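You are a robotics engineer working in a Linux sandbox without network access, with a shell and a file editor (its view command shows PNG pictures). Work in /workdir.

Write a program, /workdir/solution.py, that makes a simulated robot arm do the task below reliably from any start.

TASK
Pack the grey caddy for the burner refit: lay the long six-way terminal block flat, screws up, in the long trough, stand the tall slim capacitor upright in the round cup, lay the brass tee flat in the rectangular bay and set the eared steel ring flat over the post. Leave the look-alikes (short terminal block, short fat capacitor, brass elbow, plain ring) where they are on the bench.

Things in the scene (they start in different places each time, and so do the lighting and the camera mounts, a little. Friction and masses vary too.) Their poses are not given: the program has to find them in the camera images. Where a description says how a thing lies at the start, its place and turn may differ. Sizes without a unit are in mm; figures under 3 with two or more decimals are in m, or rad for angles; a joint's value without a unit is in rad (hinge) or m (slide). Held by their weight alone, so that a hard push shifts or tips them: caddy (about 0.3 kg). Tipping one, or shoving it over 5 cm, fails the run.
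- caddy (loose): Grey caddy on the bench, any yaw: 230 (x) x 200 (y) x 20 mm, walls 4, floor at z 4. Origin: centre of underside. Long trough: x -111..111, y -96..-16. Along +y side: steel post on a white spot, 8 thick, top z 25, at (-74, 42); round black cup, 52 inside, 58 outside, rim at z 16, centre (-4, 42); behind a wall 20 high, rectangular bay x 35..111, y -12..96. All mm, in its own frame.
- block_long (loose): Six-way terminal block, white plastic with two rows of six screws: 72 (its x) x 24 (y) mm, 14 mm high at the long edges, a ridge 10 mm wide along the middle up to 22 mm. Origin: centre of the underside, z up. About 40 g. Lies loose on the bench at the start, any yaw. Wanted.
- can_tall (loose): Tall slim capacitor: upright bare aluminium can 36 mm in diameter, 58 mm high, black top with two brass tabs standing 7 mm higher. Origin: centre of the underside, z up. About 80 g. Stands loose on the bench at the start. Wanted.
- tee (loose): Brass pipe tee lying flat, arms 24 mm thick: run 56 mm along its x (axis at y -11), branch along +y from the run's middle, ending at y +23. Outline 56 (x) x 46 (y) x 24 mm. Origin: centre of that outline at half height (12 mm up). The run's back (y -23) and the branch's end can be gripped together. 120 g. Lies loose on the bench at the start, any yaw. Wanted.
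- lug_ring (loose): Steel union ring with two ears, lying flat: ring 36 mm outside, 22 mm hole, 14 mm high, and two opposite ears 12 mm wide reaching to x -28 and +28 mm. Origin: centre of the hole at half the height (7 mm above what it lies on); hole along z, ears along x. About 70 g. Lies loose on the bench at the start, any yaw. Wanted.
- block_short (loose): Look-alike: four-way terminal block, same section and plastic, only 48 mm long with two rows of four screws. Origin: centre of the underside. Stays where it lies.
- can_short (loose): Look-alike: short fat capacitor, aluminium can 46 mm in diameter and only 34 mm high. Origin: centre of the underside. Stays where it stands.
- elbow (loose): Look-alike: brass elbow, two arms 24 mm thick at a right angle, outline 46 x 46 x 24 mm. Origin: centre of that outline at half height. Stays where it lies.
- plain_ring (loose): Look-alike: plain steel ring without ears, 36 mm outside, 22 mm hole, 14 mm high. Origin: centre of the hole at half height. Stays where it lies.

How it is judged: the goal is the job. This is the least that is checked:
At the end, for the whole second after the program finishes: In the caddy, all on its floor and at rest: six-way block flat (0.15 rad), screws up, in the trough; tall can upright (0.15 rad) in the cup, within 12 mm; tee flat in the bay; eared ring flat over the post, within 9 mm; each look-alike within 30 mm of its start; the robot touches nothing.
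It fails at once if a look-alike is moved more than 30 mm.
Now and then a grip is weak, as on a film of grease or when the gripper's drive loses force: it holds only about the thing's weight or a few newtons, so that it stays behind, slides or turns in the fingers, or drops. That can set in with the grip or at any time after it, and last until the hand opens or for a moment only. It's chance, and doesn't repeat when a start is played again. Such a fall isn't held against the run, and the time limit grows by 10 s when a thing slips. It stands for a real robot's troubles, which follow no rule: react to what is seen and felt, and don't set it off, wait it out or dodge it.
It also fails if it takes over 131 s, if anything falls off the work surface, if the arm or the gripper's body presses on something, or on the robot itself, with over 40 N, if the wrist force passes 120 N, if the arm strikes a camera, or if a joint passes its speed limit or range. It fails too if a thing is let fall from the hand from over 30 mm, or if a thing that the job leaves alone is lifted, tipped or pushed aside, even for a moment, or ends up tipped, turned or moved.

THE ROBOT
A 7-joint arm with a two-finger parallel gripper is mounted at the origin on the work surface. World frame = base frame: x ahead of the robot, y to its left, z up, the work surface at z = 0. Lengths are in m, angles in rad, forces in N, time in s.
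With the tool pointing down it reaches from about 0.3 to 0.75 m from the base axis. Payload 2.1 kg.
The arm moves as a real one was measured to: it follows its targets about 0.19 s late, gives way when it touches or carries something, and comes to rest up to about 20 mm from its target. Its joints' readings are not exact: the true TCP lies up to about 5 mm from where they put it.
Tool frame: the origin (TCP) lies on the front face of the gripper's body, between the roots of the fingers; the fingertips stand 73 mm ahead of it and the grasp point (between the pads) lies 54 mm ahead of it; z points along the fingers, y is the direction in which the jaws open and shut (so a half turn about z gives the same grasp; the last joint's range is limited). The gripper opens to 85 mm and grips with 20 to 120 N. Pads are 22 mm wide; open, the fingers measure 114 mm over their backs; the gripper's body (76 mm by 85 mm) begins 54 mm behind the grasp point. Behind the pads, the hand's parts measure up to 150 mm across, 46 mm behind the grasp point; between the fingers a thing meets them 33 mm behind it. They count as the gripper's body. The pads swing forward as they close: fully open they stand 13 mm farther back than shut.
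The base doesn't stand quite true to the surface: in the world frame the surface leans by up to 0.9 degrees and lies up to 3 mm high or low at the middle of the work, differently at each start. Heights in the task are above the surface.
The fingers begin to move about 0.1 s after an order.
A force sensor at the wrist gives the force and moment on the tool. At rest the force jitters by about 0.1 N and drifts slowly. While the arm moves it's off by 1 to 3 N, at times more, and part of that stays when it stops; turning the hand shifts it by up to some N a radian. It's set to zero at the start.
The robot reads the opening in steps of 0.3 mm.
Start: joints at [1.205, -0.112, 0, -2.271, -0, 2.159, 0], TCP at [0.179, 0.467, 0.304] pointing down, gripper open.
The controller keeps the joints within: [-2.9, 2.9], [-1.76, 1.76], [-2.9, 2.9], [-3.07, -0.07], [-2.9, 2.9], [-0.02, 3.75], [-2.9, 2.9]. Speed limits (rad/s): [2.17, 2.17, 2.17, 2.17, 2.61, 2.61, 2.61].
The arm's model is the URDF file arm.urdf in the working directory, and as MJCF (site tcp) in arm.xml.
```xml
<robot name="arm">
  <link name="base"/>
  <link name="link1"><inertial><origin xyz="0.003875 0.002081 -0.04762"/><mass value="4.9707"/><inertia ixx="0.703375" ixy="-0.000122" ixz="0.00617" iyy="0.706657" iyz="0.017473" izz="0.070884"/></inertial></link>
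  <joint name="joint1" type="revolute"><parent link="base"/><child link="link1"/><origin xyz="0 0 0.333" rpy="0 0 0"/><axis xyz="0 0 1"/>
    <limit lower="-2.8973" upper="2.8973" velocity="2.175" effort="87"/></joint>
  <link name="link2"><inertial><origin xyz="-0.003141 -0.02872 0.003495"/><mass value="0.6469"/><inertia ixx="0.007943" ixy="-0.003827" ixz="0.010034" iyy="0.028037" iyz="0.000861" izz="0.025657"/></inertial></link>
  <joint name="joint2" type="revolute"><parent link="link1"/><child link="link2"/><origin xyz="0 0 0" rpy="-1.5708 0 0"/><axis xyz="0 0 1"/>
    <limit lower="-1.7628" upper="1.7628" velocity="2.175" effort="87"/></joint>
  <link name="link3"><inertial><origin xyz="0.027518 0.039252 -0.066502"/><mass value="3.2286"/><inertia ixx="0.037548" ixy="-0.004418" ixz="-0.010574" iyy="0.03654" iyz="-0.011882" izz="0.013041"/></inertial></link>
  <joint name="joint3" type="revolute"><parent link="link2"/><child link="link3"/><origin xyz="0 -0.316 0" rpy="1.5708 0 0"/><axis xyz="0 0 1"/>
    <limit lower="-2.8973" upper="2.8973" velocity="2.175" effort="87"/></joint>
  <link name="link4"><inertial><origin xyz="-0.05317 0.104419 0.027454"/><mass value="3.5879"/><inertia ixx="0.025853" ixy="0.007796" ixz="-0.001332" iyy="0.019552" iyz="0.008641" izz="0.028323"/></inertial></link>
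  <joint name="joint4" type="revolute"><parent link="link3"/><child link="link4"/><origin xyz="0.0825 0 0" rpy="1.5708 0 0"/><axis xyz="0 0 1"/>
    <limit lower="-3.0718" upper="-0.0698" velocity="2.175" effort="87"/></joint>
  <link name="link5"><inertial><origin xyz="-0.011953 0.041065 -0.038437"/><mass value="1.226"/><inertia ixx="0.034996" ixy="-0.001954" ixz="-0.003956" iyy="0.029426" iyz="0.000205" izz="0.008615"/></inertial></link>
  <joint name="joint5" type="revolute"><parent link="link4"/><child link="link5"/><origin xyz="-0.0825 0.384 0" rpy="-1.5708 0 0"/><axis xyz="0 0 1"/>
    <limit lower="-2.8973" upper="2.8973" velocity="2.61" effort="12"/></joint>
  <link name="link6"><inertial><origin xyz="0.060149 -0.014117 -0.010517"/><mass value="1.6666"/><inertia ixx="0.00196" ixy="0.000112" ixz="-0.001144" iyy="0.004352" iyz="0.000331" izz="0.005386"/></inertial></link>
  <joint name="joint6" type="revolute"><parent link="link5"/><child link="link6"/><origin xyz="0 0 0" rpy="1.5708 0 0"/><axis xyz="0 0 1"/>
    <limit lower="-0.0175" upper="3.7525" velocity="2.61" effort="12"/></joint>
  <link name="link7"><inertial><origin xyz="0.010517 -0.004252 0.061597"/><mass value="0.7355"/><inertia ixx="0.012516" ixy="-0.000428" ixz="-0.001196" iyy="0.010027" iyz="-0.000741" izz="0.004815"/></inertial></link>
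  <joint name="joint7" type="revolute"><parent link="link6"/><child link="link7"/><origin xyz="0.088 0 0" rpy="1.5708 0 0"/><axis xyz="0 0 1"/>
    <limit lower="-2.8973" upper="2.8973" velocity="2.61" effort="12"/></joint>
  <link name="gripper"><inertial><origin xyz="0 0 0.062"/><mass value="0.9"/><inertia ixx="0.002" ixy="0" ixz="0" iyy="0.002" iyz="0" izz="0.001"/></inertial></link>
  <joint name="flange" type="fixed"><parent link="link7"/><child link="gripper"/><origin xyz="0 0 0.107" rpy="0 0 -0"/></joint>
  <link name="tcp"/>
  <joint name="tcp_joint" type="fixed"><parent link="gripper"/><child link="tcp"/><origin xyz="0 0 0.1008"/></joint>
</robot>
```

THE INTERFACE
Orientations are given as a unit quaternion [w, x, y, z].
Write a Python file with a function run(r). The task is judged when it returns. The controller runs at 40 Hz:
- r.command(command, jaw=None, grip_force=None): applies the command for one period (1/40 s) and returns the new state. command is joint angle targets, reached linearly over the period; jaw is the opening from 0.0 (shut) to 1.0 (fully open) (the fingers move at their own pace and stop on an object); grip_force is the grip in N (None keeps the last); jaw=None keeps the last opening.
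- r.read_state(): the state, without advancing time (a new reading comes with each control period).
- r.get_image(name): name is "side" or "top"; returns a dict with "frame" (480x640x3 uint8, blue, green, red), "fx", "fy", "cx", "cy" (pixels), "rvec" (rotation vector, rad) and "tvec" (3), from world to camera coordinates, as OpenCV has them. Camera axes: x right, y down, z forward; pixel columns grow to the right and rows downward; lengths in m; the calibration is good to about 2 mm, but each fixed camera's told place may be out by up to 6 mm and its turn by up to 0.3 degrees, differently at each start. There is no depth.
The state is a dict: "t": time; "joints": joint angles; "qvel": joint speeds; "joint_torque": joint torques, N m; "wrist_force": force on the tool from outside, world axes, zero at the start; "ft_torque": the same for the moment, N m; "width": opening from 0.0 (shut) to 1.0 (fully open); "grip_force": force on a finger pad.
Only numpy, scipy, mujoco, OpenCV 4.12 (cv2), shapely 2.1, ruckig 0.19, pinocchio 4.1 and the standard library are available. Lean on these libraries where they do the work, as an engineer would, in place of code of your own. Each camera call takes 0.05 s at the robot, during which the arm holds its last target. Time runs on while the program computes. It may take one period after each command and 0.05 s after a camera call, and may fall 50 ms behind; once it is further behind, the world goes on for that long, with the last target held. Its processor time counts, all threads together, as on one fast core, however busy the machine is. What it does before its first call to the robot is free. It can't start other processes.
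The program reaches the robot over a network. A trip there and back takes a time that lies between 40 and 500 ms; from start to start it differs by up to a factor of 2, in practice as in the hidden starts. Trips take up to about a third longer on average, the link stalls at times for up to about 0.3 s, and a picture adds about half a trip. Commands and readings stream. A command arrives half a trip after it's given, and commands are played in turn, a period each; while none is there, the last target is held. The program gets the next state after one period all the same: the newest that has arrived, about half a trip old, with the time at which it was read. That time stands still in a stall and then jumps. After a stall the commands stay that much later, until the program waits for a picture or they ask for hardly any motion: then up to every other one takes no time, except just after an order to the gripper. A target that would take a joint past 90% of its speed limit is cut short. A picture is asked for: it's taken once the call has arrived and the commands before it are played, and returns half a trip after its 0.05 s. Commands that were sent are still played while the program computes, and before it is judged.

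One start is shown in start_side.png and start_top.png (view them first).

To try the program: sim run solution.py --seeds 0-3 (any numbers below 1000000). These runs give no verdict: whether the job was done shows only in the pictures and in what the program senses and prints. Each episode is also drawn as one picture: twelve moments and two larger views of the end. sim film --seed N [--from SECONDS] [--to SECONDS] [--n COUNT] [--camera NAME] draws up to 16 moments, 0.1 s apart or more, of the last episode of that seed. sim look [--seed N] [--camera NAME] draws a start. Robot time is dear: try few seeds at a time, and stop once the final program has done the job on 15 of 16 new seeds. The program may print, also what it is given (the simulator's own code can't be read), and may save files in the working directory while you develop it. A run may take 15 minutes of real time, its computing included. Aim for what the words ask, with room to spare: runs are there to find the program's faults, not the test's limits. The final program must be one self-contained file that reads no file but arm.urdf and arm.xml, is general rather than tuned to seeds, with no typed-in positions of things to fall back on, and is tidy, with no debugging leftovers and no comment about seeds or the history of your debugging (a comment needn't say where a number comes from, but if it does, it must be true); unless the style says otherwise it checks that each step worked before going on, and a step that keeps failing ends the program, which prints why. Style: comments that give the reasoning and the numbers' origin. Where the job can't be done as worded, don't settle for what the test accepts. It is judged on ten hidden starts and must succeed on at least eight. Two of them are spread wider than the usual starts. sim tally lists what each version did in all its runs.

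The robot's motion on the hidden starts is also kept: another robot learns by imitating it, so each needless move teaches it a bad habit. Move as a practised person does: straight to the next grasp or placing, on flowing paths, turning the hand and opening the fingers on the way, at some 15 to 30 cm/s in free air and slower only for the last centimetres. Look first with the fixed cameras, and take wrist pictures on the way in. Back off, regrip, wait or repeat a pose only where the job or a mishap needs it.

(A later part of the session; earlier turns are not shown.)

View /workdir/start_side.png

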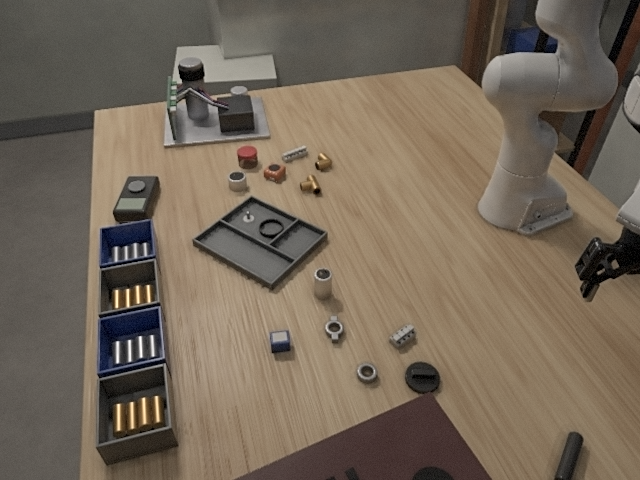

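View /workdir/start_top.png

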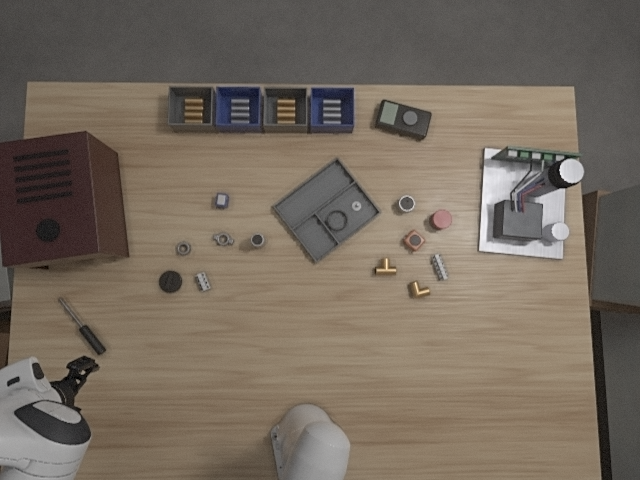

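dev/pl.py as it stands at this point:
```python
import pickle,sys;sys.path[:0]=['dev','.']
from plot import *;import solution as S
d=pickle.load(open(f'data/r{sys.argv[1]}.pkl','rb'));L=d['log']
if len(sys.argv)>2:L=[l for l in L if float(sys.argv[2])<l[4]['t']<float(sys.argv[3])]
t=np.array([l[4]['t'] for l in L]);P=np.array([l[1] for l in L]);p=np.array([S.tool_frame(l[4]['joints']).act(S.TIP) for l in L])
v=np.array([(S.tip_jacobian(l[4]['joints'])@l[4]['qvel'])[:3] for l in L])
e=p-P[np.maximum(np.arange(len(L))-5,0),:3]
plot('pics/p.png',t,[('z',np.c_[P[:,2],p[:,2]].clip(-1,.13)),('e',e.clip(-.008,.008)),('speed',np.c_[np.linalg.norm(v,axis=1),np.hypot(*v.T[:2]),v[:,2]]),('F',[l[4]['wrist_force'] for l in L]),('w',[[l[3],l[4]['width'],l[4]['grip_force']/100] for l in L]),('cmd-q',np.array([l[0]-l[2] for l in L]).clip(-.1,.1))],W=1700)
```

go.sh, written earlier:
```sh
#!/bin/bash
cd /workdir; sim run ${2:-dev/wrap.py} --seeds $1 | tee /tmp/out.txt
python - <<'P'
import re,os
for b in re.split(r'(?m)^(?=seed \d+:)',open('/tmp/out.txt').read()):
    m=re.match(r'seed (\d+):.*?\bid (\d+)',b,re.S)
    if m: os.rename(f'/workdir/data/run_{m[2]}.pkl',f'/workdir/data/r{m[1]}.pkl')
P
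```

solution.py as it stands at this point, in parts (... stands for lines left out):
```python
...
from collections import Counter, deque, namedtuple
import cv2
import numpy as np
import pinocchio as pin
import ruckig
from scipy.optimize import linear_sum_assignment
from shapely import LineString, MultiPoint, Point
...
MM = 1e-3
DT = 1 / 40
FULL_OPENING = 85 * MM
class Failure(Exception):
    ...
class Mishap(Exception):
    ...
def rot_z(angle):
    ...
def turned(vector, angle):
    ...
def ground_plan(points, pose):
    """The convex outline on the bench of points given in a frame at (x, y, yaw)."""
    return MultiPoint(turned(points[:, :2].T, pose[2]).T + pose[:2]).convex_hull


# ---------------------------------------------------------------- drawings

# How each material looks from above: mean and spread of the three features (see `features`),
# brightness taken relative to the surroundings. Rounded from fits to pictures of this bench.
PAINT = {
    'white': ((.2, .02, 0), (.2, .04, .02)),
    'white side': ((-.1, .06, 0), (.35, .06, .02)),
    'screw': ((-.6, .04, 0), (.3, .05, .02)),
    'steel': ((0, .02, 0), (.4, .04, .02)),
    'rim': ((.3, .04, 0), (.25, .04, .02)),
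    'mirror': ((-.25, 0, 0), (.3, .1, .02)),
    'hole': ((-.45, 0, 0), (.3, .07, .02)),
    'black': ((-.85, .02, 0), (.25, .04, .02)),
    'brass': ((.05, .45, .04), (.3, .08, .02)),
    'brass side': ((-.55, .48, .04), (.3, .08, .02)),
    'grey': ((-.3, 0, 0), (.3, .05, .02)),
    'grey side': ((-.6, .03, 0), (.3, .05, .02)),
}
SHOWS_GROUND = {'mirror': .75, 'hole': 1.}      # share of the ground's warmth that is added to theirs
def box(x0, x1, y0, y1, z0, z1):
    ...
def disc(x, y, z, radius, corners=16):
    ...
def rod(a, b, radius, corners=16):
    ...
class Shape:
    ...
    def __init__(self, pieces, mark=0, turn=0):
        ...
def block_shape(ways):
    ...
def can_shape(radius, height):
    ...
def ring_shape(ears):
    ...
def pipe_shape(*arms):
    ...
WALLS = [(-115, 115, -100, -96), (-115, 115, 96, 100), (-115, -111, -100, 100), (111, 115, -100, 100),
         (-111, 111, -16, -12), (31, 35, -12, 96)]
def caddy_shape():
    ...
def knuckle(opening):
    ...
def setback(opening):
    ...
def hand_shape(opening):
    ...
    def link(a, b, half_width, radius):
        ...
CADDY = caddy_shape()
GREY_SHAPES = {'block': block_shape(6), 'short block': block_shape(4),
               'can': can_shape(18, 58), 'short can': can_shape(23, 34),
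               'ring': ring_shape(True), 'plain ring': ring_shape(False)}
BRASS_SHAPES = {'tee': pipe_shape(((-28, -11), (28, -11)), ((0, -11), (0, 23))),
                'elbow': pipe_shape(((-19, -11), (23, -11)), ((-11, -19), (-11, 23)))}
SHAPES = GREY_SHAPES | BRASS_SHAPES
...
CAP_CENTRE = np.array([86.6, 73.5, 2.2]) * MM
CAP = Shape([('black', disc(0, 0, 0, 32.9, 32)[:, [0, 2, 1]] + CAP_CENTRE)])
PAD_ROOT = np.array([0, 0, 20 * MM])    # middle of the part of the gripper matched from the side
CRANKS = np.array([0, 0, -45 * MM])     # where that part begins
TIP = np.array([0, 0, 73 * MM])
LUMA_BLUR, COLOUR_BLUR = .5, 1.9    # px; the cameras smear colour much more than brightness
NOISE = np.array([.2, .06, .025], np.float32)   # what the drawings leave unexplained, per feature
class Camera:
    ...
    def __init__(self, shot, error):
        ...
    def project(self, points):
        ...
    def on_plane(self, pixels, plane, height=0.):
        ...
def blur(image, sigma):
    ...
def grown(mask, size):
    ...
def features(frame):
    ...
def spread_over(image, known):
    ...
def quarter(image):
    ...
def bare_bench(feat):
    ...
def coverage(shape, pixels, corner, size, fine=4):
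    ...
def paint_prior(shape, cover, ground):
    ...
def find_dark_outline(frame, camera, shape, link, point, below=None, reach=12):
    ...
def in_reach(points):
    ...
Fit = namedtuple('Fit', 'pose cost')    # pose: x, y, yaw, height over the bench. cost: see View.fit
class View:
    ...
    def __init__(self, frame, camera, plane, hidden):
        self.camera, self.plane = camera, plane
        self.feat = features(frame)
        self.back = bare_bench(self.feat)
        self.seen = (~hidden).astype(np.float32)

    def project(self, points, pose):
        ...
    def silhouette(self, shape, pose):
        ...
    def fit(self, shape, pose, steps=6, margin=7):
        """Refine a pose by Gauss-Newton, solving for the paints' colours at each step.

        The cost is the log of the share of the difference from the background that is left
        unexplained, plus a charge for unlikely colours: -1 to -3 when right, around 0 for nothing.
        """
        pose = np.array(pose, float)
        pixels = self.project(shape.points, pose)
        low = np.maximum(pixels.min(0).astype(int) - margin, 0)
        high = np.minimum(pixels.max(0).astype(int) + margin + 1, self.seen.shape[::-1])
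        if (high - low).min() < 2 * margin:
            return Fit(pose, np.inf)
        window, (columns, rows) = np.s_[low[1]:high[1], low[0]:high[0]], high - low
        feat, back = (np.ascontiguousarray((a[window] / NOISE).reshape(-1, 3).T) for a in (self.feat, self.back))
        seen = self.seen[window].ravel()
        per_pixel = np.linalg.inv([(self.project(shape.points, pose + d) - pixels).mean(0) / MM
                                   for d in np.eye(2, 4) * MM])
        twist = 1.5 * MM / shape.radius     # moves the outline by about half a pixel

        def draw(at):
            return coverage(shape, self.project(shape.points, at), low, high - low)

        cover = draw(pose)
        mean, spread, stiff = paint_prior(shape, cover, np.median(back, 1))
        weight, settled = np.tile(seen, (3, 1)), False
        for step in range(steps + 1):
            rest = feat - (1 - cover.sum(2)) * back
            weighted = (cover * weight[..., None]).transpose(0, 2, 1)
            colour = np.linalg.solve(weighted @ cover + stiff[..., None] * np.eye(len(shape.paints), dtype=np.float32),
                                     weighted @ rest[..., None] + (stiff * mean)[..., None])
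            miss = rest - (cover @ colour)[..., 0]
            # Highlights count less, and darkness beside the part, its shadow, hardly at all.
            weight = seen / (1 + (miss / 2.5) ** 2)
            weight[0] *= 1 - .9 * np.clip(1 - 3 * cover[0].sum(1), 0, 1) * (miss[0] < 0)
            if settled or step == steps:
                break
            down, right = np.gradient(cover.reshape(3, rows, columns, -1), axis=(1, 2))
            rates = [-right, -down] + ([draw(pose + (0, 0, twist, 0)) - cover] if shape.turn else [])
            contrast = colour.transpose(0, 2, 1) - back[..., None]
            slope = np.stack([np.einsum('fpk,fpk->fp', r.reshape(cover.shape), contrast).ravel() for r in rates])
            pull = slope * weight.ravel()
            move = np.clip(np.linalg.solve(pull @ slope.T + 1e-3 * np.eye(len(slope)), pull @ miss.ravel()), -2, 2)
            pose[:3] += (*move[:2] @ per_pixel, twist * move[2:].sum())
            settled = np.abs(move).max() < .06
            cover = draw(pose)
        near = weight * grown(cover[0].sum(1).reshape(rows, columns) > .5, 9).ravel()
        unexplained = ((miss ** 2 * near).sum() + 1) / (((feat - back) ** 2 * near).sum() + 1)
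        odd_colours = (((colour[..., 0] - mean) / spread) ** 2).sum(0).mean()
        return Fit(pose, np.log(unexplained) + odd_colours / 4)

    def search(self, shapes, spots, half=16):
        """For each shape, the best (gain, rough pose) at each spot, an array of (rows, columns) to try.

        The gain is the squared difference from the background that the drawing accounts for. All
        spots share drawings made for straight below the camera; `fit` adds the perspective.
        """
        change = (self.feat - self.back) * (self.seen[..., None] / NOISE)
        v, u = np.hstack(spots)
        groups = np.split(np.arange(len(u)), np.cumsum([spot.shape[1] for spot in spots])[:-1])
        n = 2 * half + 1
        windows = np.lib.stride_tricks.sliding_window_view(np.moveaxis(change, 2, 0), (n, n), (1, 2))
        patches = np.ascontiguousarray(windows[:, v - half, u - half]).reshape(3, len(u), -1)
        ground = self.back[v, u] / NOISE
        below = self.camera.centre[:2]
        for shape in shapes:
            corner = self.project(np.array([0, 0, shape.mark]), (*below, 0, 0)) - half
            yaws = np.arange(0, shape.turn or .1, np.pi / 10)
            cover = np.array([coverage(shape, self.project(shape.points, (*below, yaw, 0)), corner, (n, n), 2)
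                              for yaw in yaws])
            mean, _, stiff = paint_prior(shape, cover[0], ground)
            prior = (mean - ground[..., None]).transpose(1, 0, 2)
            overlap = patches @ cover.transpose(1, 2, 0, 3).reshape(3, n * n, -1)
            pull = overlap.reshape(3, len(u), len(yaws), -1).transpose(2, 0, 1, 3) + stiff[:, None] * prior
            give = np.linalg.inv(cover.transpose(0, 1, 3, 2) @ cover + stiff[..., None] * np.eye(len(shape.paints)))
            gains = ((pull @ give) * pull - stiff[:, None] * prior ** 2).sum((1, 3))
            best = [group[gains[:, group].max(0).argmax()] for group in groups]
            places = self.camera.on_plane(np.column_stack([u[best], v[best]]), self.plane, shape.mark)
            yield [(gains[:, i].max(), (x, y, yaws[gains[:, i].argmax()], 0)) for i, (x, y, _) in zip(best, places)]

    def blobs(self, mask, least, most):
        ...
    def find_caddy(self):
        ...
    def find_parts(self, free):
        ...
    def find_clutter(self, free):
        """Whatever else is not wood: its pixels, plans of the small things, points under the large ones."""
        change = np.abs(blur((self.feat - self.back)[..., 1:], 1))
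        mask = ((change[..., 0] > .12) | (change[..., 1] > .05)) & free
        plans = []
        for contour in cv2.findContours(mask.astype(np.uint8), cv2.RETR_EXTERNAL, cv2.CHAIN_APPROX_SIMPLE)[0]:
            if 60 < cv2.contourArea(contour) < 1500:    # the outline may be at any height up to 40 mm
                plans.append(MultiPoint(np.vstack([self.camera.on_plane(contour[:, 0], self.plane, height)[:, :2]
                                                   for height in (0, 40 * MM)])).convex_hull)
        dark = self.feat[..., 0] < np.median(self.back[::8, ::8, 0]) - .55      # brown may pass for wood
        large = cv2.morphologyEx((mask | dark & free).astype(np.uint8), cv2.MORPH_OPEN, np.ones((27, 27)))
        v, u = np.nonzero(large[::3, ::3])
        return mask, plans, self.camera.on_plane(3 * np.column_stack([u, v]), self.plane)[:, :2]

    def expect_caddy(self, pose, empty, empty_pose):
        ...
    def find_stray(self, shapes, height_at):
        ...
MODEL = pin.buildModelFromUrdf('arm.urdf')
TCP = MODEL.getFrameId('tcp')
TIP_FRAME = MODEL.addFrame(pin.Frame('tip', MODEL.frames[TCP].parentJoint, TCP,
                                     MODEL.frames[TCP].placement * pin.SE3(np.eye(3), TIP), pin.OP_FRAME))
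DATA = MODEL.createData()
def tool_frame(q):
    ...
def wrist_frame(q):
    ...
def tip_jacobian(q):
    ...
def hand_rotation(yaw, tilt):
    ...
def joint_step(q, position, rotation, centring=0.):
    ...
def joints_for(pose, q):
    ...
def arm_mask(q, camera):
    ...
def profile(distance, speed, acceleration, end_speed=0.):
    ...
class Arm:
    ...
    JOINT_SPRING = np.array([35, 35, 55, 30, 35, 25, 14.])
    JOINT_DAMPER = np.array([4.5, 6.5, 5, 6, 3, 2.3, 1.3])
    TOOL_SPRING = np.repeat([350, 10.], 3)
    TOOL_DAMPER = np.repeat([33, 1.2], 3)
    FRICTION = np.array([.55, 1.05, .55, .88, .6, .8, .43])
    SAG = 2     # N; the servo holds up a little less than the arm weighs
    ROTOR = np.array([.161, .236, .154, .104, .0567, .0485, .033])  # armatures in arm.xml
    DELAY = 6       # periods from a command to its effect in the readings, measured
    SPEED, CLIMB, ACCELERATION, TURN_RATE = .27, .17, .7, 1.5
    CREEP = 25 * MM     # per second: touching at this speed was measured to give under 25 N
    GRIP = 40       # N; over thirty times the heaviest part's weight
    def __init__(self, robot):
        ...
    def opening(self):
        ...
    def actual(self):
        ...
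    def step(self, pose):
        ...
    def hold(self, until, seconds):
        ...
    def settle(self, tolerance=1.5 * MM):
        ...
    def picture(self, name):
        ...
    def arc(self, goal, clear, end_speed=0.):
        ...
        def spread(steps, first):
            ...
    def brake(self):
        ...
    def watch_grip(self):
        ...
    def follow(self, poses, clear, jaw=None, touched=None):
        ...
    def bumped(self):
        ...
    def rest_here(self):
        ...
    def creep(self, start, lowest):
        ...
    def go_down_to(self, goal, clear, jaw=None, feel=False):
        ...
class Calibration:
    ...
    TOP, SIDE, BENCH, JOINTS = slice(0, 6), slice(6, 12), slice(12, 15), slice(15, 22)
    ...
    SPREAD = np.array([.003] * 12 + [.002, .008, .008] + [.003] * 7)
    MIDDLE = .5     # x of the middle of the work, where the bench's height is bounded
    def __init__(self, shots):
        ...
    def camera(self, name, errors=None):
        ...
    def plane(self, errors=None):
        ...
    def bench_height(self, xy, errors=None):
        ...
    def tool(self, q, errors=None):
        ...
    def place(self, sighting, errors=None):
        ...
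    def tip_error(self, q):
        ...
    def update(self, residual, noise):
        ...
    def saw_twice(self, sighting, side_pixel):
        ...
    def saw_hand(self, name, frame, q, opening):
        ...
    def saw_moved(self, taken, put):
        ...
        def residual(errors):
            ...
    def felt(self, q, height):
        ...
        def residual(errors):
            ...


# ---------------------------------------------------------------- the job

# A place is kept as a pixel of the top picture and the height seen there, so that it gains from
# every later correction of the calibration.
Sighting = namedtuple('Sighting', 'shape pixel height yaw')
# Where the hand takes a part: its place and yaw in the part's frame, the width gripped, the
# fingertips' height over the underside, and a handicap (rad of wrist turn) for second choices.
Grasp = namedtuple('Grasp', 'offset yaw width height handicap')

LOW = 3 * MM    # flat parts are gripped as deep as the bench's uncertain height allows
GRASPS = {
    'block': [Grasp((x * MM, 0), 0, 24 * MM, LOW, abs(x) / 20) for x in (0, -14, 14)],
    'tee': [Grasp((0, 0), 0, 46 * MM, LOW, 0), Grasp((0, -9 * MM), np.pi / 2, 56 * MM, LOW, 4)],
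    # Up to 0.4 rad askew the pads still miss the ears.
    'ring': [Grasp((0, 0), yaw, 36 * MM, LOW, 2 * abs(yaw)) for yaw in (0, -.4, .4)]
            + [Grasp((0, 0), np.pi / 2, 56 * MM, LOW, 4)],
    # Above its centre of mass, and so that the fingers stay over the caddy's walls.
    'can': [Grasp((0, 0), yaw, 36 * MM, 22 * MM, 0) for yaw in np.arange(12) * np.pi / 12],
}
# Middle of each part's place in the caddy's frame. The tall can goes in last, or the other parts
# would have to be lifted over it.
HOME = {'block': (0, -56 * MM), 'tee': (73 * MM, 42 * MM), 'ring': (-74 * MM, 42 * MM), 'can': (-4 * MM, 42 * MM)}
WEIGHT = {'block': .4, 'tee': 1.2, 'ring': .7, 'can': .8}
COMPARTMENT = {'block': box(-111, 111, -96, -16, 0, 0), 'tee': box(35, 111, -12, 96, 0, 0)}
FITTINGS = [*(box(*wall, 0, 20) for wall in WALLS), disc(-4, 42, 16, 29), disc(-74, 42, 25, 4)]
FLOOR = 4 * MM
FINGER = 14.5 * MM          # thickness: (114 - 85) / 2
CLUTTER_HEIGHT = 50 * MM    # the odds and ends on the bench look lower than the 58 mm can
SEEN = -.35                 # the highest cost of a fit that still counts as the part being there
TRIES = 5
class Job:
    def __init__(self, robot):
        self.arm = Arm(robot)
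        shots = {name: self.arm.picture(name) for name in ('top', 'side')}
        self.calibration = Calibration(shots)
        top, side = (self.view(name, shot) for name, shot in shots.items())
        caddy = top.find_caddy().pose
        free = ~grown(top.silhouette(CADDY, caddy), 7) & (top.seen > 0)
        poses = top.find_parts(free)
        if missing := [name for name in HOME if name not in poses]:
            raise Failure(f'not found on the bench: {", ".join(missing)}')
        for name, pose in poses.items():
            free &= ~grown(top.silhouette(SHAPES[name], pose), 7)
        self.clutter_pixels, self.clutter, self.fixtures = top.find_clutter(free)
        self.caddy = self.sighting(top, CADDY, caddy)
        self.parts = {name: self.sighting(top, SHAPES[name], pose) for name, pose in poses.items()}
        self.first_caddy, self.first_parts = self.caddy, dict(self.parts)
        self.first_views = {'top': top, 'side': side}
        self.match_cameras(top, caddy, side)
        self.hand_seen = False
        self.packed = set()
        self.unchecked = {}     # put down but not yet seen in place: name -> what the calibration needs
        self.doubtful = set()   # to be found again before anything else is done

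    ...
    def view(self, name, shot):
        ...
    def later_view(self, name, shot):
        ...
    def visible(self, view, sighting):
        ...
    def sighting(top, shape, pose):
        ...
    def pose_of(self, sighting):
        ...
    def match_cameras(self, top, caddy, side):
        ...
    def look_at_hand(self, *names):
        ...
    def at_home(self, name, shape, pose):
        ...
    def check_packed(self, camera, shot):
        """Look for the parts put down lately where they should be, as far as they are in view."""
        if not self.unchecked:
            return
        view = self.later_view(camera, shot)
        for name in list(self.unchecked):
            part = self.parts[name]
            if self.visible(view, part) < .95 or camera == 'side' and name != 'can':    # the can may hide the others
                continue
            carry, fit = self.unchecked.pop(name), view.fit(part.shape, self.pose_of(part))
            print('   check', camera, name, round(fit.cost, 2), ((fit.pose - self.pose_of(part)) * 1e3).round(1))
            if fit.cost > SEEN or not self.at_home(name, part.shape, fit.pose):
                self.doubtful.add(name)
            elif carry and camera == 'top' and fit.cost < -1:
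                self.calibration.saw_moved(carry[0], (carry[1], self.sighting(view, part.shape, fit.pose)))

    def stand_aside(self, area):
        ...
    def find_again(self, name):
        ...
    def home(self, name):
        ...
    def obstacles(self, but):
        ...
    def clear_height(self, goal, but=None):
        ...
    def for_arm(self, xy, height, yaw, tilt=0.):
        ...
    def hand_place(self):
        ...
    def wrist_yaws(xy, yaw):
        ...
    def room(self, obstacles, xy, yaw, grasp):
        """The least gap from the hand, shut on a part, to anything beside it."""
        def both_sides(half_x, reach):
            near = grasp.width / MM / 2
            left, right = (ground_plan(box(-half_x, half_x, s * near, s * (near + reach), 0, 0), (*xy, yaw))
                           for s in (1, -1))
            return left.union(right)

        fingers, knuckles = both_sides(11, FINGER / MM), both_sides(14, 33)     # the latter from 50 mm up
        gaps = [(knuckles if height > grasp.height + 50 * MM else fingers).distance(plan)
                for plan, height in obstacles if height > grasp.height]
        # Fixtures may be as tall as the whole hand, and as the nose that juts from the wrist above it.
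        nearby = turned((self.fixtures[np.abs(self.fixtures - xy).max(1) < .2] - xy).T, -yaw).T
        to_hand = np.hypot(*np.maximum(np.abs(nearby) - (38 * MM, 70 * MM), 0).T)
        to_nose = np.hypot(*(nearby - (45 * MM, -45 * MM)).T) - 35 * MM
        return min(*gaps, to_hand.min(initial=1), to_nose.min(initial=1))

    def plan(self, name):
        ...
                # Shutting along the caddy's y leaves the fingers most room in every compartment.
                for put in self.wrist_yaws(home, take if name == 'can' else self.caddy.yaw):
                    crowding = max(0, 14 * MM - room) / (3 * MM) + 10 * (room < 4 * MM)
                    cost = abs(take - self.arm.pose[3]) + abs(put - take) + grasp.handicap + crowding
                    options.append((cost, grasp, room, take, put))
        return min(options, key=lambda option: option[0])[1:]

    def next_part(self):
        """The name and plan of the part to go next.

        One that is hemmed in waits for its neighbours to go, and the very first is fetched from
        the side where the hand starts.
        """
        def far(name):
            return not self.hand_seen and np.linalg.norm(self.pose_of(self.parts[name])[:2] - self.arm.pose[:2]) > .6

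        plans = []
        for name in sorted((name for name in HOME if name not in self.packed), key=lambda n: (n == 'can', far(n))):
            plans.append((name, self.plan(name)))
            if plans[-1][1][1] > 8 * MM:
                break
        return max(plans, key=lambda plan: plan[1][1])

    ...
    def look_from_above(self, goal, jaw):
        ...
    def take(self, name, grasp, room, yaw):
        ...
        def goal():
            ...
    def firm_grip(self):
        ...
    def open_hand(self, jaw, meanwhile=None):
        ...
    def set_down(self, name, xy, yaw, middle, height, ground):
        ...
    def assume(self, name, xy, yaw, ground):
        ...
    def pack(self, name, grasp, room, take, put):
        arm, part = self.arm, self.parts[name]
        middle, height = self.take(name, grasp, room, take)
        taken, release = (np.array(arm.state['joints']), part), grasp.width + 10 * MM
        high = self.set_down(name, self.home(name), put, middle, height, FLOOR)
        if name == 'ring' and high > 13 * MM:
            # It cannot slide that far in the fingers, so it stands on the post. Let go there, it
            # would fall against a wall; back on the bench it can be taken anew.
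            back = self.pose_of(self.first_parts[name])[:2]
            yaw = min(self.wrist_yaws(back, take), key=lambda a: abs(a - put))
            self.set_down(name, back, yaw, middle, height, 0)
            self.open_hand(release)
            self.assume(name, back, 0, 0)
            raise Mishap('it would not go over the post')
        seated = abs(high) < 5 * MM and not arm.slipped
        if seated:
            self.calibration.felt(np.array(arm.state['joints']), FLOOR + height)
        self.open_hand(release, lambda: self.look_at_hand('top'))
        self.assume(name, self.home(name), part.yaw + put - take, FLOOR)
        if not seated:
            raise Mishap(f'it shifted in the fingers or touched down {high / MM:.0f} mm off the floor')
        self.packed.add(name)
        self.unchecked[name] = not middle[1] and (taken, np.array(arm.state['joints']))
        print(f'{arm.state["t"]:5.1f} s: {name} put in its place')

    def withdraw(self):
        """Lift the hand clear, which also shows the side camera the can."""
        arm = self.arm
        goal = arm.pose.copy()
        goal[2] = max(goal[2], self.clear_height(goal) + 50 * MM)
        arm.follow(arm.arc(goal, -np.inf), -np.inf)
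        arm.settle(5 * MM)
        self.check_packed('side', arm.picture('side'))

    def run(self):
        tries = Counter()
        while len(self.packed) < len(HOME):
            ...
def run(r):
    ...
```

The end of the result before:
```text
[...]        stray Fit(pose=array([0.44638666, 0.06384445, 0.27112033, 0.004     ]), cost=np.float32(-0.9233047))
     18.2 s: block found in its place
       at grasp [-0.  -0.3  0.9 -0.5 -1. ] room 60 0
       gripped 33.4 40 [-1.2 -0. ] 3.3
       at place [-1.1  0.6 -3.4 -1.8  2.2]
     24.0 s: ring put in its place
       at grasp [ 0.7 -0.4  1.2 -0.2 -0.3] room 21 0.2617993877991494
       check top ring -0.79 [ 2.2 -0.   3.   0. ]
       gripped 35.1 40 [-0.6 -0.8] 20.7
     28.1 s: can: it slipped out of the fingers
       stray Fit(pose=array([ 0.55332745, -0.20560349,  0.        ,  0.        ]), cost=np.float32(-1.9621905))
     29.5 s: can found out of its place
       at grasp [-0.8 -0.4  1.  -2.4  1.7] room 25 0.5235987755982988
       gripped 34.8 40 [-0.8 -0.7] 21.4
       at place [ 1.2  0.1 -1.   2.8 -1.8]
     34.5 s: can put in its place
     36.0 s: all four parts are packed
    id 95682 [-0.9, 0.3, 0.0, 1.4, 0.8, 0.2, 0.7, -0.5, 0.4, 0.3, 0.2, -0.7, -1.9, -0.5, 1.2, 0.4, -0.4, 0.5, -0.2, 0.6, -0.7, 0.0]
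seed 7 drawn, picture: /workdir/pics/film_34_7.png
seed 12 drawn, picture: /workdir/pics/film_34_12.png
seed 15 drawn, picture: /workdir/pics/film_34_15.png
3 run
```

```bash
cd /workdir; python dev/pl.py 15
```

View /workdir/pics/p.png

View /workdir/pics/film_34_15.png

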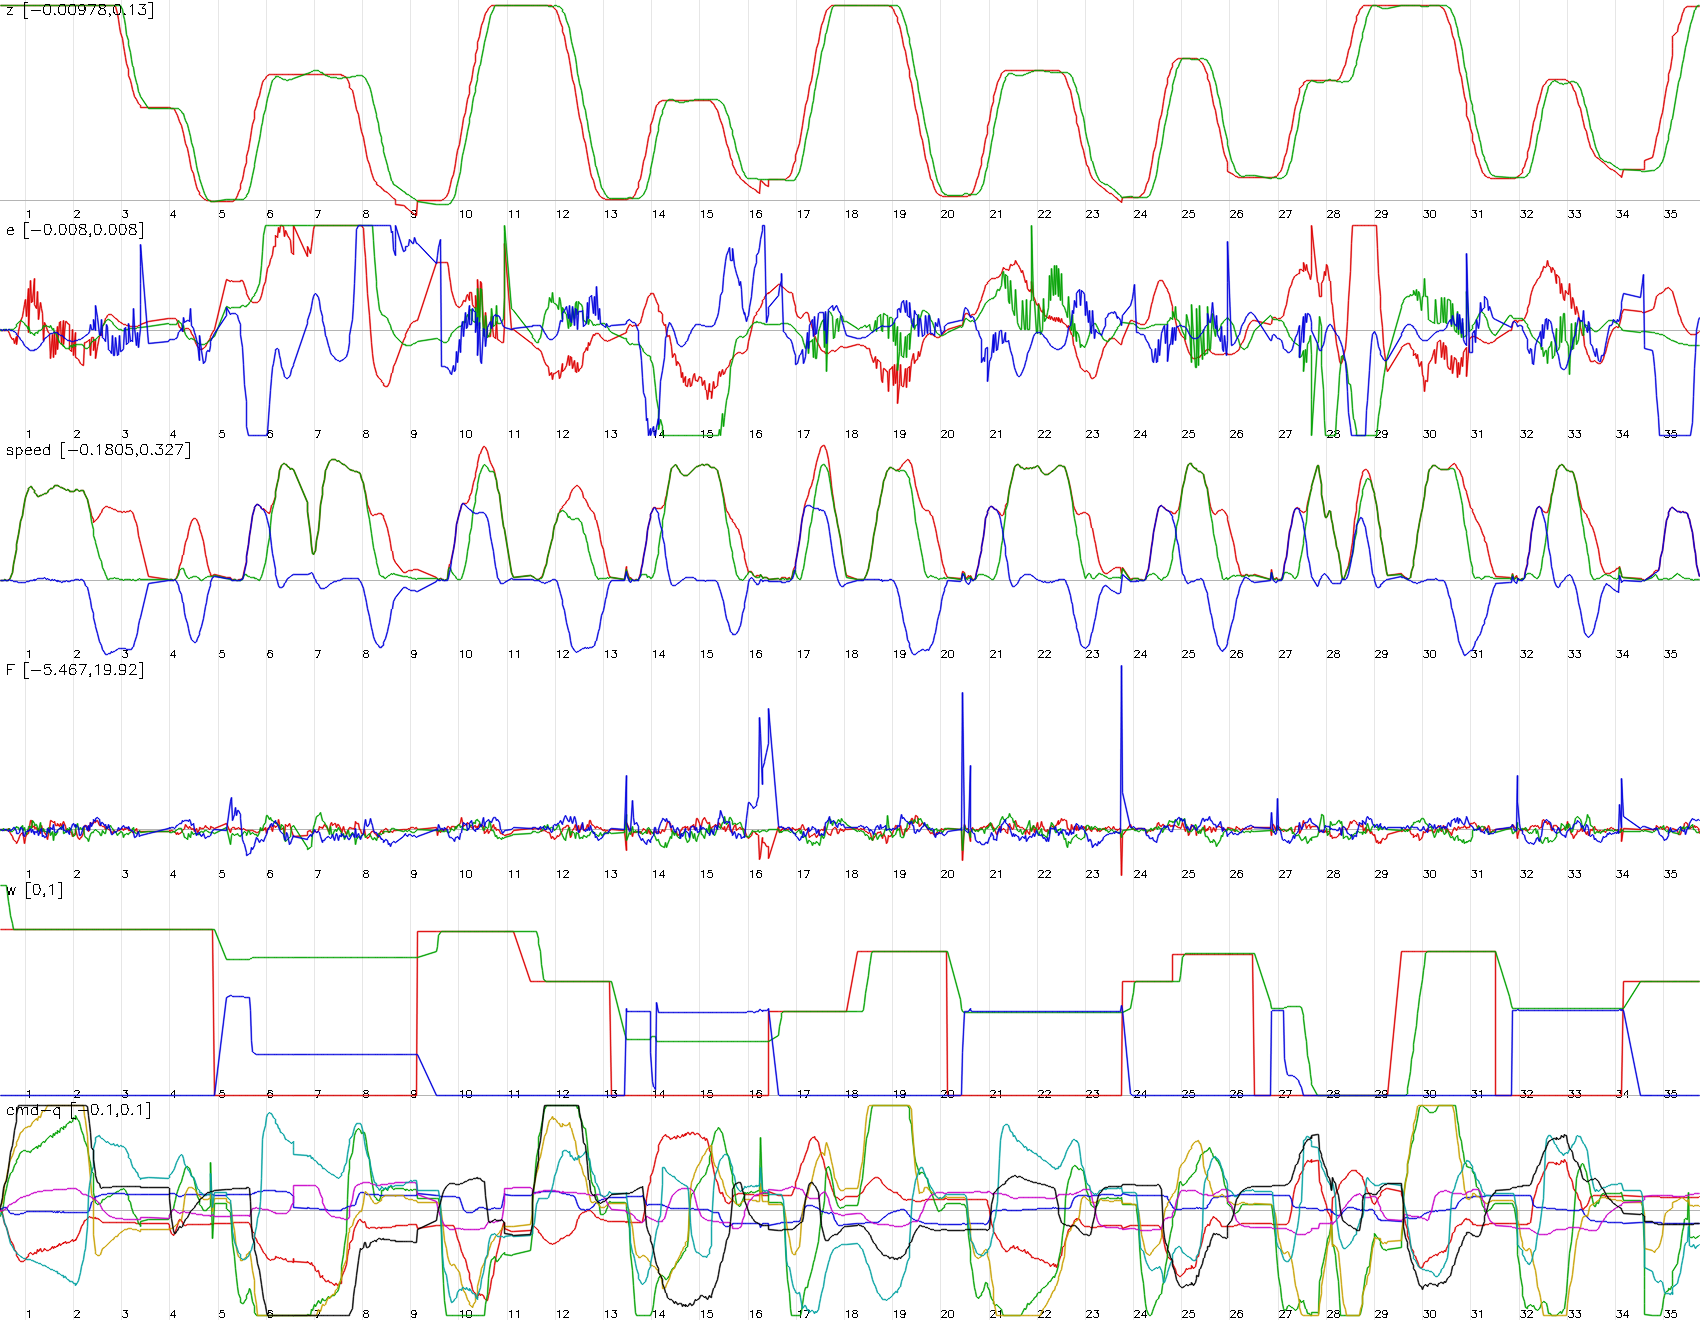

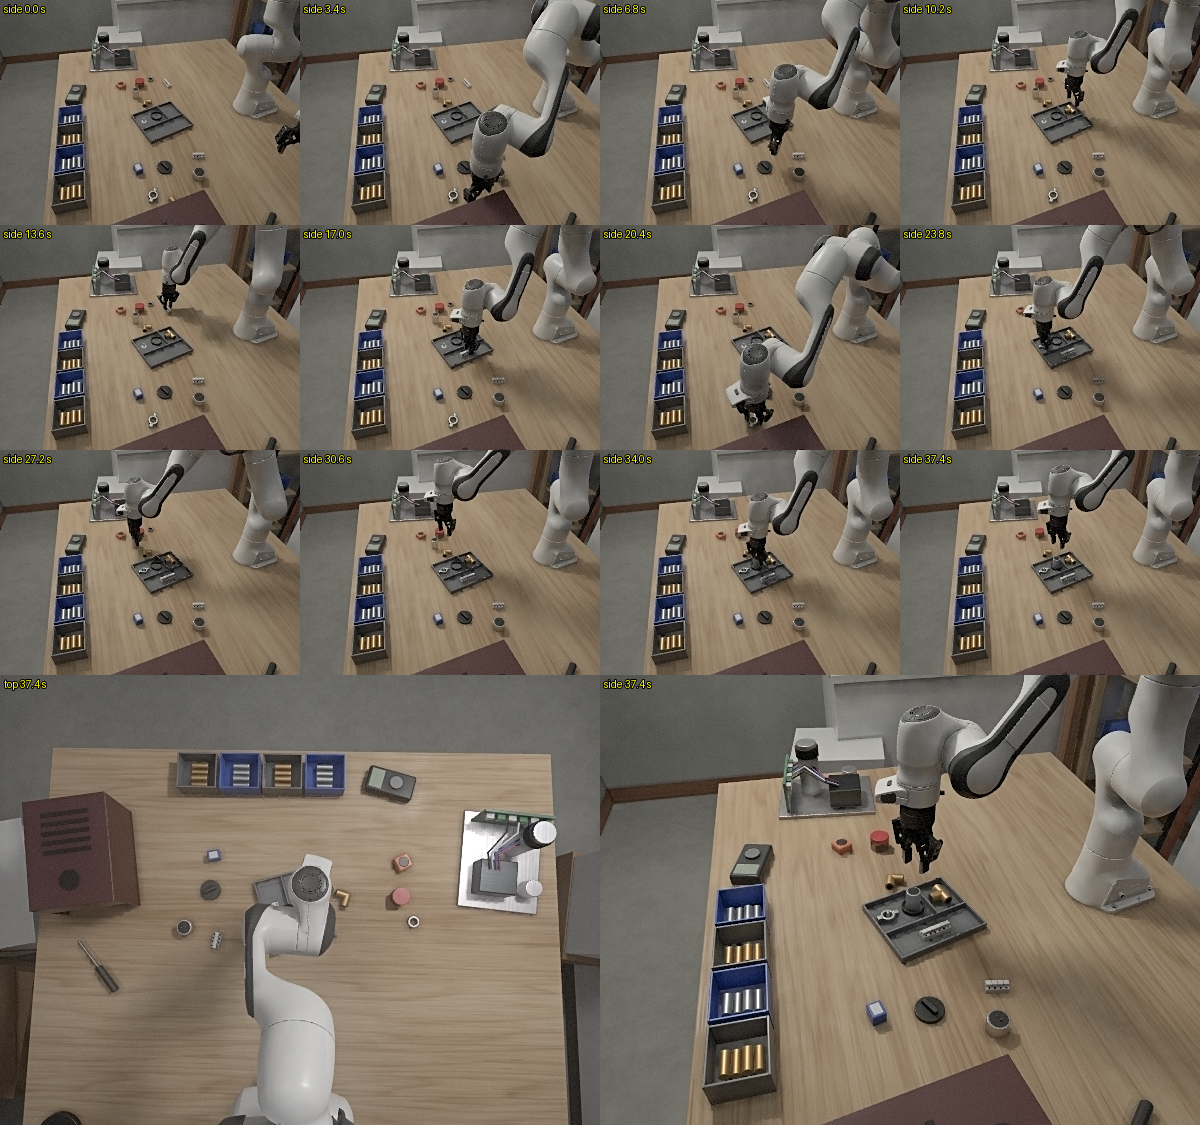

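```bash
cd /workdir; cat > dev/ed.py <<'E'
s=open('/workdir/solution.py').read()
def rep(a,b):
    global s
    assert s.count(a)==1,(s.count(a),a)
    s=s.replace(a,b)
def cut(a,b,new):
    global s
    i=s.index(a);j=s.index(b,i) if b else len(s)
    s=s[:i]+new+s[j:]
def save(): open('/workdir/solution.py','w').write(s)
E
python - <<'E'
exec(open('dev/ed.py').read())
rep("        self.seen = (~hidden)","        self.light = self.back[..., 0].copy()\n        self.seen = (~hidden)")
rep("mean, spread, stiff = paint_prior(shape, cover, np.median(back, 1))","""ground = np.median(back, 1)
        ground[0] = np.median(self.light[window]) / NOISE[0]
        mean, spread, stiff = paint_prior(shape, cover, ground)""")
rep("brightness taken relative to the surroundings","brightness taken relative to the bench there")
rep("""        ground = self.back[v, u] / NOISE
""","""        back = self.back[v, u] / NOISE
        ground = np.column_stack([self.light[v, u] / NOISE[0], back[:, 1:]])
""")
rep("(mean - ground[..., None])","(mean - back[..., None])")
cut("    def next_part","        plans = []",'''    def next_part(self):
        """The name and plan of the part to go next; one that is hemmed in waits for its neighbours.

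        Block and tee have the roomy places, so they go first, the nearer one leading, and where
        they land sharpens the aim for the ring. The can goes last, as nothing need then be lifted over it.
        """
        def rank(name):
            distance = np.linalg.norm(self.pose_of(self.parts[name])[:2] - self.arm.pose[:2])
            return name == 'can', name == 'ring', distance

''')
rep("key=lambda n: (n == 'can', far(n)))","key=rank)")
rep("""# Middle of each part's place in the caddy's frame. The tall can goes in last, or the other parts
# would have to be lifted over it.""","# Middle of each part's place in the caddy's frame.")
rep("        return min(*gaps, to_hand.min(initial=1), to_nose.min(initial=1))","        return min(*gaps, np.minimum(to_hand, to_nose).min(initial=1) + 5 * MM)     # blur grows them by 5 mm")
cut("        seated = abs(high)","        print(f'{arm.state[\"t\"]:5.1f} s: {name} put in",'''        seated = abs(high) < 5 * MM
        if seated and not arm.slipped:
            self.calibration.felt(np.array(arm.state['joints']), FLOOR + height)
        self.open_hand(release, lambda: self.look_at_hand('top'))
        self.assume(name, self.home(name), part.yaw + put - take, FLOOR)
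        if not seated:
            raise Mishap(f'it touched down {high / MM:.0f} mm off the floor')
        self.packed.add(name)
        self.unchecked[name] = Carry(taken, np.array(arm.state['joints']), arm.slipped)
''')
rep("# Where the hand takes a part:","Carry = namedtuple('Carry', 'taken put slipped')    # (joints, sighting) at the grasp, joints at the release\n# Where the hand takes a part:")
rep("# put down but not yet seen in place: name -> what the calibration needs","# the carries of parts that are put down but not yet seen in place")
rep("""            elif carry and camera == 'top' and fit.cost < -1:
                self.calibration.saw_moved(carry[0], (carry[1], self.sighting(view, part.shape, fit.pose)))""","""            elif camera == 'top' and fit.cost < -1 and not carry.slipped:
                self.calibration.saw_moved(carry.taken, (carry.put, self.sighting(view, part.shape, fit.pose)))""")
rep("""        self.check_packed('side', arm.picture('side'))
""","""        self.check_packed('side', arm.picture('side'))
        # For a part that the cameras never got to see, a firm carry and a touch at the right height will do.
        self.doubtful |= {name for name, carry in self.unchecked.items() if carry.slipped}
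        self.unchecked.clear()
""")
save()
E
cat > dev/drop.py <<'E'
exec(open('/workdir/dev/wrap.py').read())
PLAN=eval(open('/workdir/dev/plan.txt').read())
class Tap(Tap):
    n=0;done=()
    def command(s,c,jaw=None,grip_force=None):
        a=s.job.arm
        if a.holding and a.pose[2]>.04 and a.pose[4]==0:
            name={v:k for k,v in S['WEIGHT'].items()}[a.load]
            if name in PLAN and name not in s.done and np.linalg.norm(a.pose[:2]-s.job.home(name))<PLAN[name]:
                s.done+=(name,);s.n=10;s.w=a.holding/.085+.04;print('   DROP',name,round(a.state['t'],1))
        if s.n: s.n-=1;jaw=s.w
        return super().command(c,jaw,grip_force)
E
echo "dict(block=.2,tee=.13,ring=.13,can=.12)" > dev/plan.txt; dev/go.sh 8-10 dev/drop.py | grep -vE "at grasp|gripped"
```

```text
seed 8: ran (60.43 s, 0.93 s of it while the program computed)
  peaks (forces smoothed over 0.04 s; joint_speed as a share of its limit): {'wrist_N': 20.15, 'joint_speed': 0.75}
  printed:
       DROP block 4.9
      5.7 s: block: it slipped out of the fingers
       stray Fit(pose=array([0.42290908, 0.16521363, 1.94363638, 0.        ]), cost=np.float32(-2.383673))
      7.1 s: block found out of its place
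       DROP tee 10.3
     11.5 s: tee: it slipped out of the fingers
       stray Fit(pose=array([ 0.42374714,  0.01561151, -0.36941046,  0.004     ]), cost=np.float32(-2.5122232))
     13.6 s: tee found out of its place
       at place [ 0.  -0.4  0.4  0.   1.6]
     17.8 s: block put in its place
       check top block -0.9 [ 0.4 -0.   7.6  0. ]
       DROP ring 21.7
     22.6 s: ring: it slipped out of the fingers
       stray Fit(pose=array([ 0.45097006, -0.16817628,  1.28981014,  0.        ]), cost=np.float32(-1.9162633))
     23.9 s: ring found out of its place
       at place [ 1.   0.5 -0.6  3.5 -1.9]
     28.7 s: ring put in its place
       DROP can 32.8
     33.8 s: can: it slipped out of the fingers
       stray Fit(pose=array([ 0.54969732, -0.00818727,  0.        ,  0.004     ]), cost=np.float32(-0.71666867))
     35.2 s: can found out of its place
     39.1 s: can: the fingers shut on 2 mm
       stray Fit(pose=array([0.54447071, 0.03434004, 0.        , 0.004     ]), cost=np.float32(-0.4813674))
     41.2 s: can found out of its place
       at place [-0.7 -0.6 -1.   0.6  0.9]
     47.0 s: tee put in its place
     50.3 s: can: the fingers shut on 1 mm
       stray Fit(pose=array([0.54478789, 0.03550436, 0.        , 0.004     ]), cost=np.float32(-0.37046972))
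     52.4 s: can found out of its place
     55.4 s: can: the fingers shut on 8 mm
       stray Fit(pose=array([0.5468558, 0.0484744, 0.       , 0.004    ]), cost=np.float32(-0.10252951))
       stray Fit(pose=array([0.54709809, 0.04856031, 0.        , 0.004     ]), cost=np.float32(-0.06410305))
    Traceback (most recent call last):
      File "<string>", line 14, in run
      File "solution.py", line 1223, in run
        self.find_again(name)
        ~~~~~~~~~~~~~~~^^^^^^
      File "solution.py", line 989, in find_again
        raise Failure(f'the {name} is nowhere to be seen lying so that it can be taken')
    sol.Failure: the can is nowhere to be seen lying so that it can be taken
    id 464768 [-0.5, 0.6, -0.5, 0.3, 0.0, -0.0, 0.7, 1.0, -0.4, -0.6, 0.9, 0.5, -0.7, -0.5, 0.3, 0.1, 0.3, -0.0, -0.5, 0.0, -0.9, 0.0]
seed 9: ran (63.68 s, 1.15 s of it while the program computed)
  peaks (forces smoothed over 0.04 s; joint_speed as a share of its limit): {'wrist_N': 27.06, 'joint_speed': 0.73}
  printed:
       DROP tee 4.9
      6.0 s: tee: it slipped out of the fingers
       stray Fit(pose=array([0.44794809, 0.16582817, 2.75568138, 0.        ]), cost=np.float32(-2.0166106))
      7.5 s: tee found out of its place
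       at place [ 0.2 -0.  -1.   0.3 -1.2]
     11.8 s: tee put in its place
       check top tee -3.15 [-0.5  3.5 -8.3  0. ]
       DROP block 16.9
     17.9 s: block: it slipped out of the fingers
       stray Fit(pose=array([ 0.53387637, -0.04811603,  0.39038369,  0.004     ]), cost=np.float32(-0.3677053))
     19.5 s: block found out of its place
     22.9 s: block: the fingers shut on 2 mm
       stray Fit(pose=array([ 0.50549845, -0.075746  ,  0.22526991,  0.004     ]), cost=np.float32(-0.5275949))
     24.5 s: block found out of its place
       DROP ring 29.5
     30.5 s: ring: it slipped out of the fingers
       stray Fit(pose=array([0.5112977 , 0.01798606, 1.73442586, 0.004     ]), cost=np.float32(-1.0832889))
     32.1 s: ring found out of its place
       DROP can 35.4
     36.4 s: can: it slipped out of the fingers
       stray Fit(pose=array([ 0.53465713, -0.03077492,  0.        ,  0.004     ]), cost=np.float32(-0.74514806))
     38.1 s: can found out of its place
     41.6 s: can: the fingers shut on 2 mm
       stray Fit(pose=array([ 0.52282258, -0.03180361,  0.        ,  0.004     ]), cost=np.float32(-1.1575944))
     43.6 s: can found out of its place
     47.0 s: can: the fingers shut on 1 mm
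       stray Fit(pose=array([ 0.57133551, -0.07228084,  0.        ,  0.004     ]), cost=np.float32(-0.58634996))
     48.9 s: can found out of its place
     52.3 s: can: the fingers shut on 1 mm
       stray Fit(pose=array([ 0.53718253, -0.08072241,  0.        ,  0.004     ]), cost=np.float32(-0.55339044))
     54.2 s: can found out of its place
     58.3 s: block: the fingers shut on 8 mm
       stray Fit(pose=array([ 0.5166746 , -0.03505871,  2.58150526,  0.004     ]), cost=np.float32(-0.0325419))
       stray Fit(pose=array([ 0.52020843, -0.05702418, -0.0382082 ,  0.004     ]), cost=np.float32(0.052991748))
    Traceback (most recent call last):
      File "<string>", line 14, in run
      File "solution.py", line 1223, in run
        self.find_again(name)
        ~~~~~~~~~~~~~~~^^^^^^
      File "solution.py", line 989, in find_again
        raise Failure(f'the {name} is nowhere to be seen lying so that it can be taken')
    sol.Failure: the block is nowhere to be seen lying so that it can be taken
    id 62669 [-1.8, -0.3, 0.3, 0.9, -0.7, -0.7, -0.5, -0.6, 1.4, 0.9, 0.2, 0.8, -2.0, -1.2, -0.3, 0.3, 0.4, 0.8, -0.5, 0.3, -0.8, 0.0]
seed 10: ran (69.82 s, 1.17 s of it while the program computed)
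  peaks (forces smoothed over 0.04 s; joint_speed as a share of its limit): {'wrist_N': 16.81, 'joint_speed': 0.82}
  printed:
       DROP tee 6.1
      7.4 s: tee: it slipped out of the fingers
       stray Fit(pose=array([ 0.53320597, -0.13119935, -0.00927374,  0.004     ]), cost=np.float32(-3.569261))
      9.7 s: tee found out of its place
       DROP block 14.3
     15.2 s: block: it slipped out of the fingers
       stray Fit(pose=array([0.56273975, 0.06213231, 0.84151678, 0.        ]), cost=np.float32(-2.9440453))
     16.6 s: block found out of its place
       at place [ 1.2  1.9 19.8  0.7  1.4]
     21.2 s: block: it touched down 20 mm off the floor
       stray Fit(pose=array([ 0.57229946, -0.09350537,  1.20102836,  0.004     ]), cost=np.float32(-1.3688334))
     22.9 s: block found in its place
       DROP ring 29.6
     30.8 s: ring: it slipped out of the fingers
       stray Fit(pose=array([ 0.6399502 , -0.1586607 ,  1.31698499,  0.004     ]), cost=np.float32(-0.50099725))
     33.2 s: ring found out of its place
       DROP can 37.3
     38.3 s: can: it slipped out of the fingers
       stray Fit(pose=array([ 0.59341465, -0.10133238,  0.        ,  0.004     ]), cost=np.float32(-0.29820976))
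       stray Fit(pose=array([ 0.59360602, -0.10258441,  0.        ,  0.004     ]), cost=np.float32(-0.41949418))
     41.5 s: can found out of its place
       at place [-1.1  0.  -0.3  1.3  0.9]
     47.9 s: tee put in its place
       at place [ 1.5 -1.1 -2.4 -1.3  0.4]
     54.7 s: ring put in its place
     58.0 s: can: the fingers shut on 8 mm
       stray Fit(pose=array([ 0.61797789, -0.23163424,  0.        ,  0.004     ]), cost=np.float32(-0.30999967))
       stray Fit(pose=array([ 0.61914889, -0.23211349,  0.        ,  0.004     ]), cost=np.float32(-0.36171794))
     61.2 s: can found out of its place
     65.1 s: can: the fingers shut on 1 mm
       stray Fit(pose=array([ 0.61883083, -0.23564263,  0.        ,  0.004     ]), cost=np.float32(-0.30237046))
       stray Fit(pose=array([ 0.61857776, -0.23582599,  0.        ,  0.004     ]), cost=np.float32(-0.27728298))
    Traceback (most recent call last):
      File "<string>", line 14, in run
      File "solution.py", line 1223, in run
        self.find_again(name)
        ~~~~~~~~~~~~~~~^^^^^^
      File "solution.py", line 989, in find_again
        raise Failure(f'the {name} is nowhere to be seen lying so that it can be taken')
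    sol.Failure: the can is nowhere to be seen lying so that it can be taken
    id 425924 [-0.4, 0.9, 0.1, 0.8, 0.2, -1.2, 0.4, -0.4, 0.2, 1.1, 0.5, 0.5, -0.1, -0.9, 0.4, -0.3, 0.6, 1.2, -0.4, 0.7, -0.5, 0.0]
seed 8 drawn, picture: /workdir/pics/film_37_8.png
seed 9 drawn, picture: /workdir/pics/film_37_9.png
seed 10 drawn, picture: /workdir/pics/film_37_10.png
3 run
```

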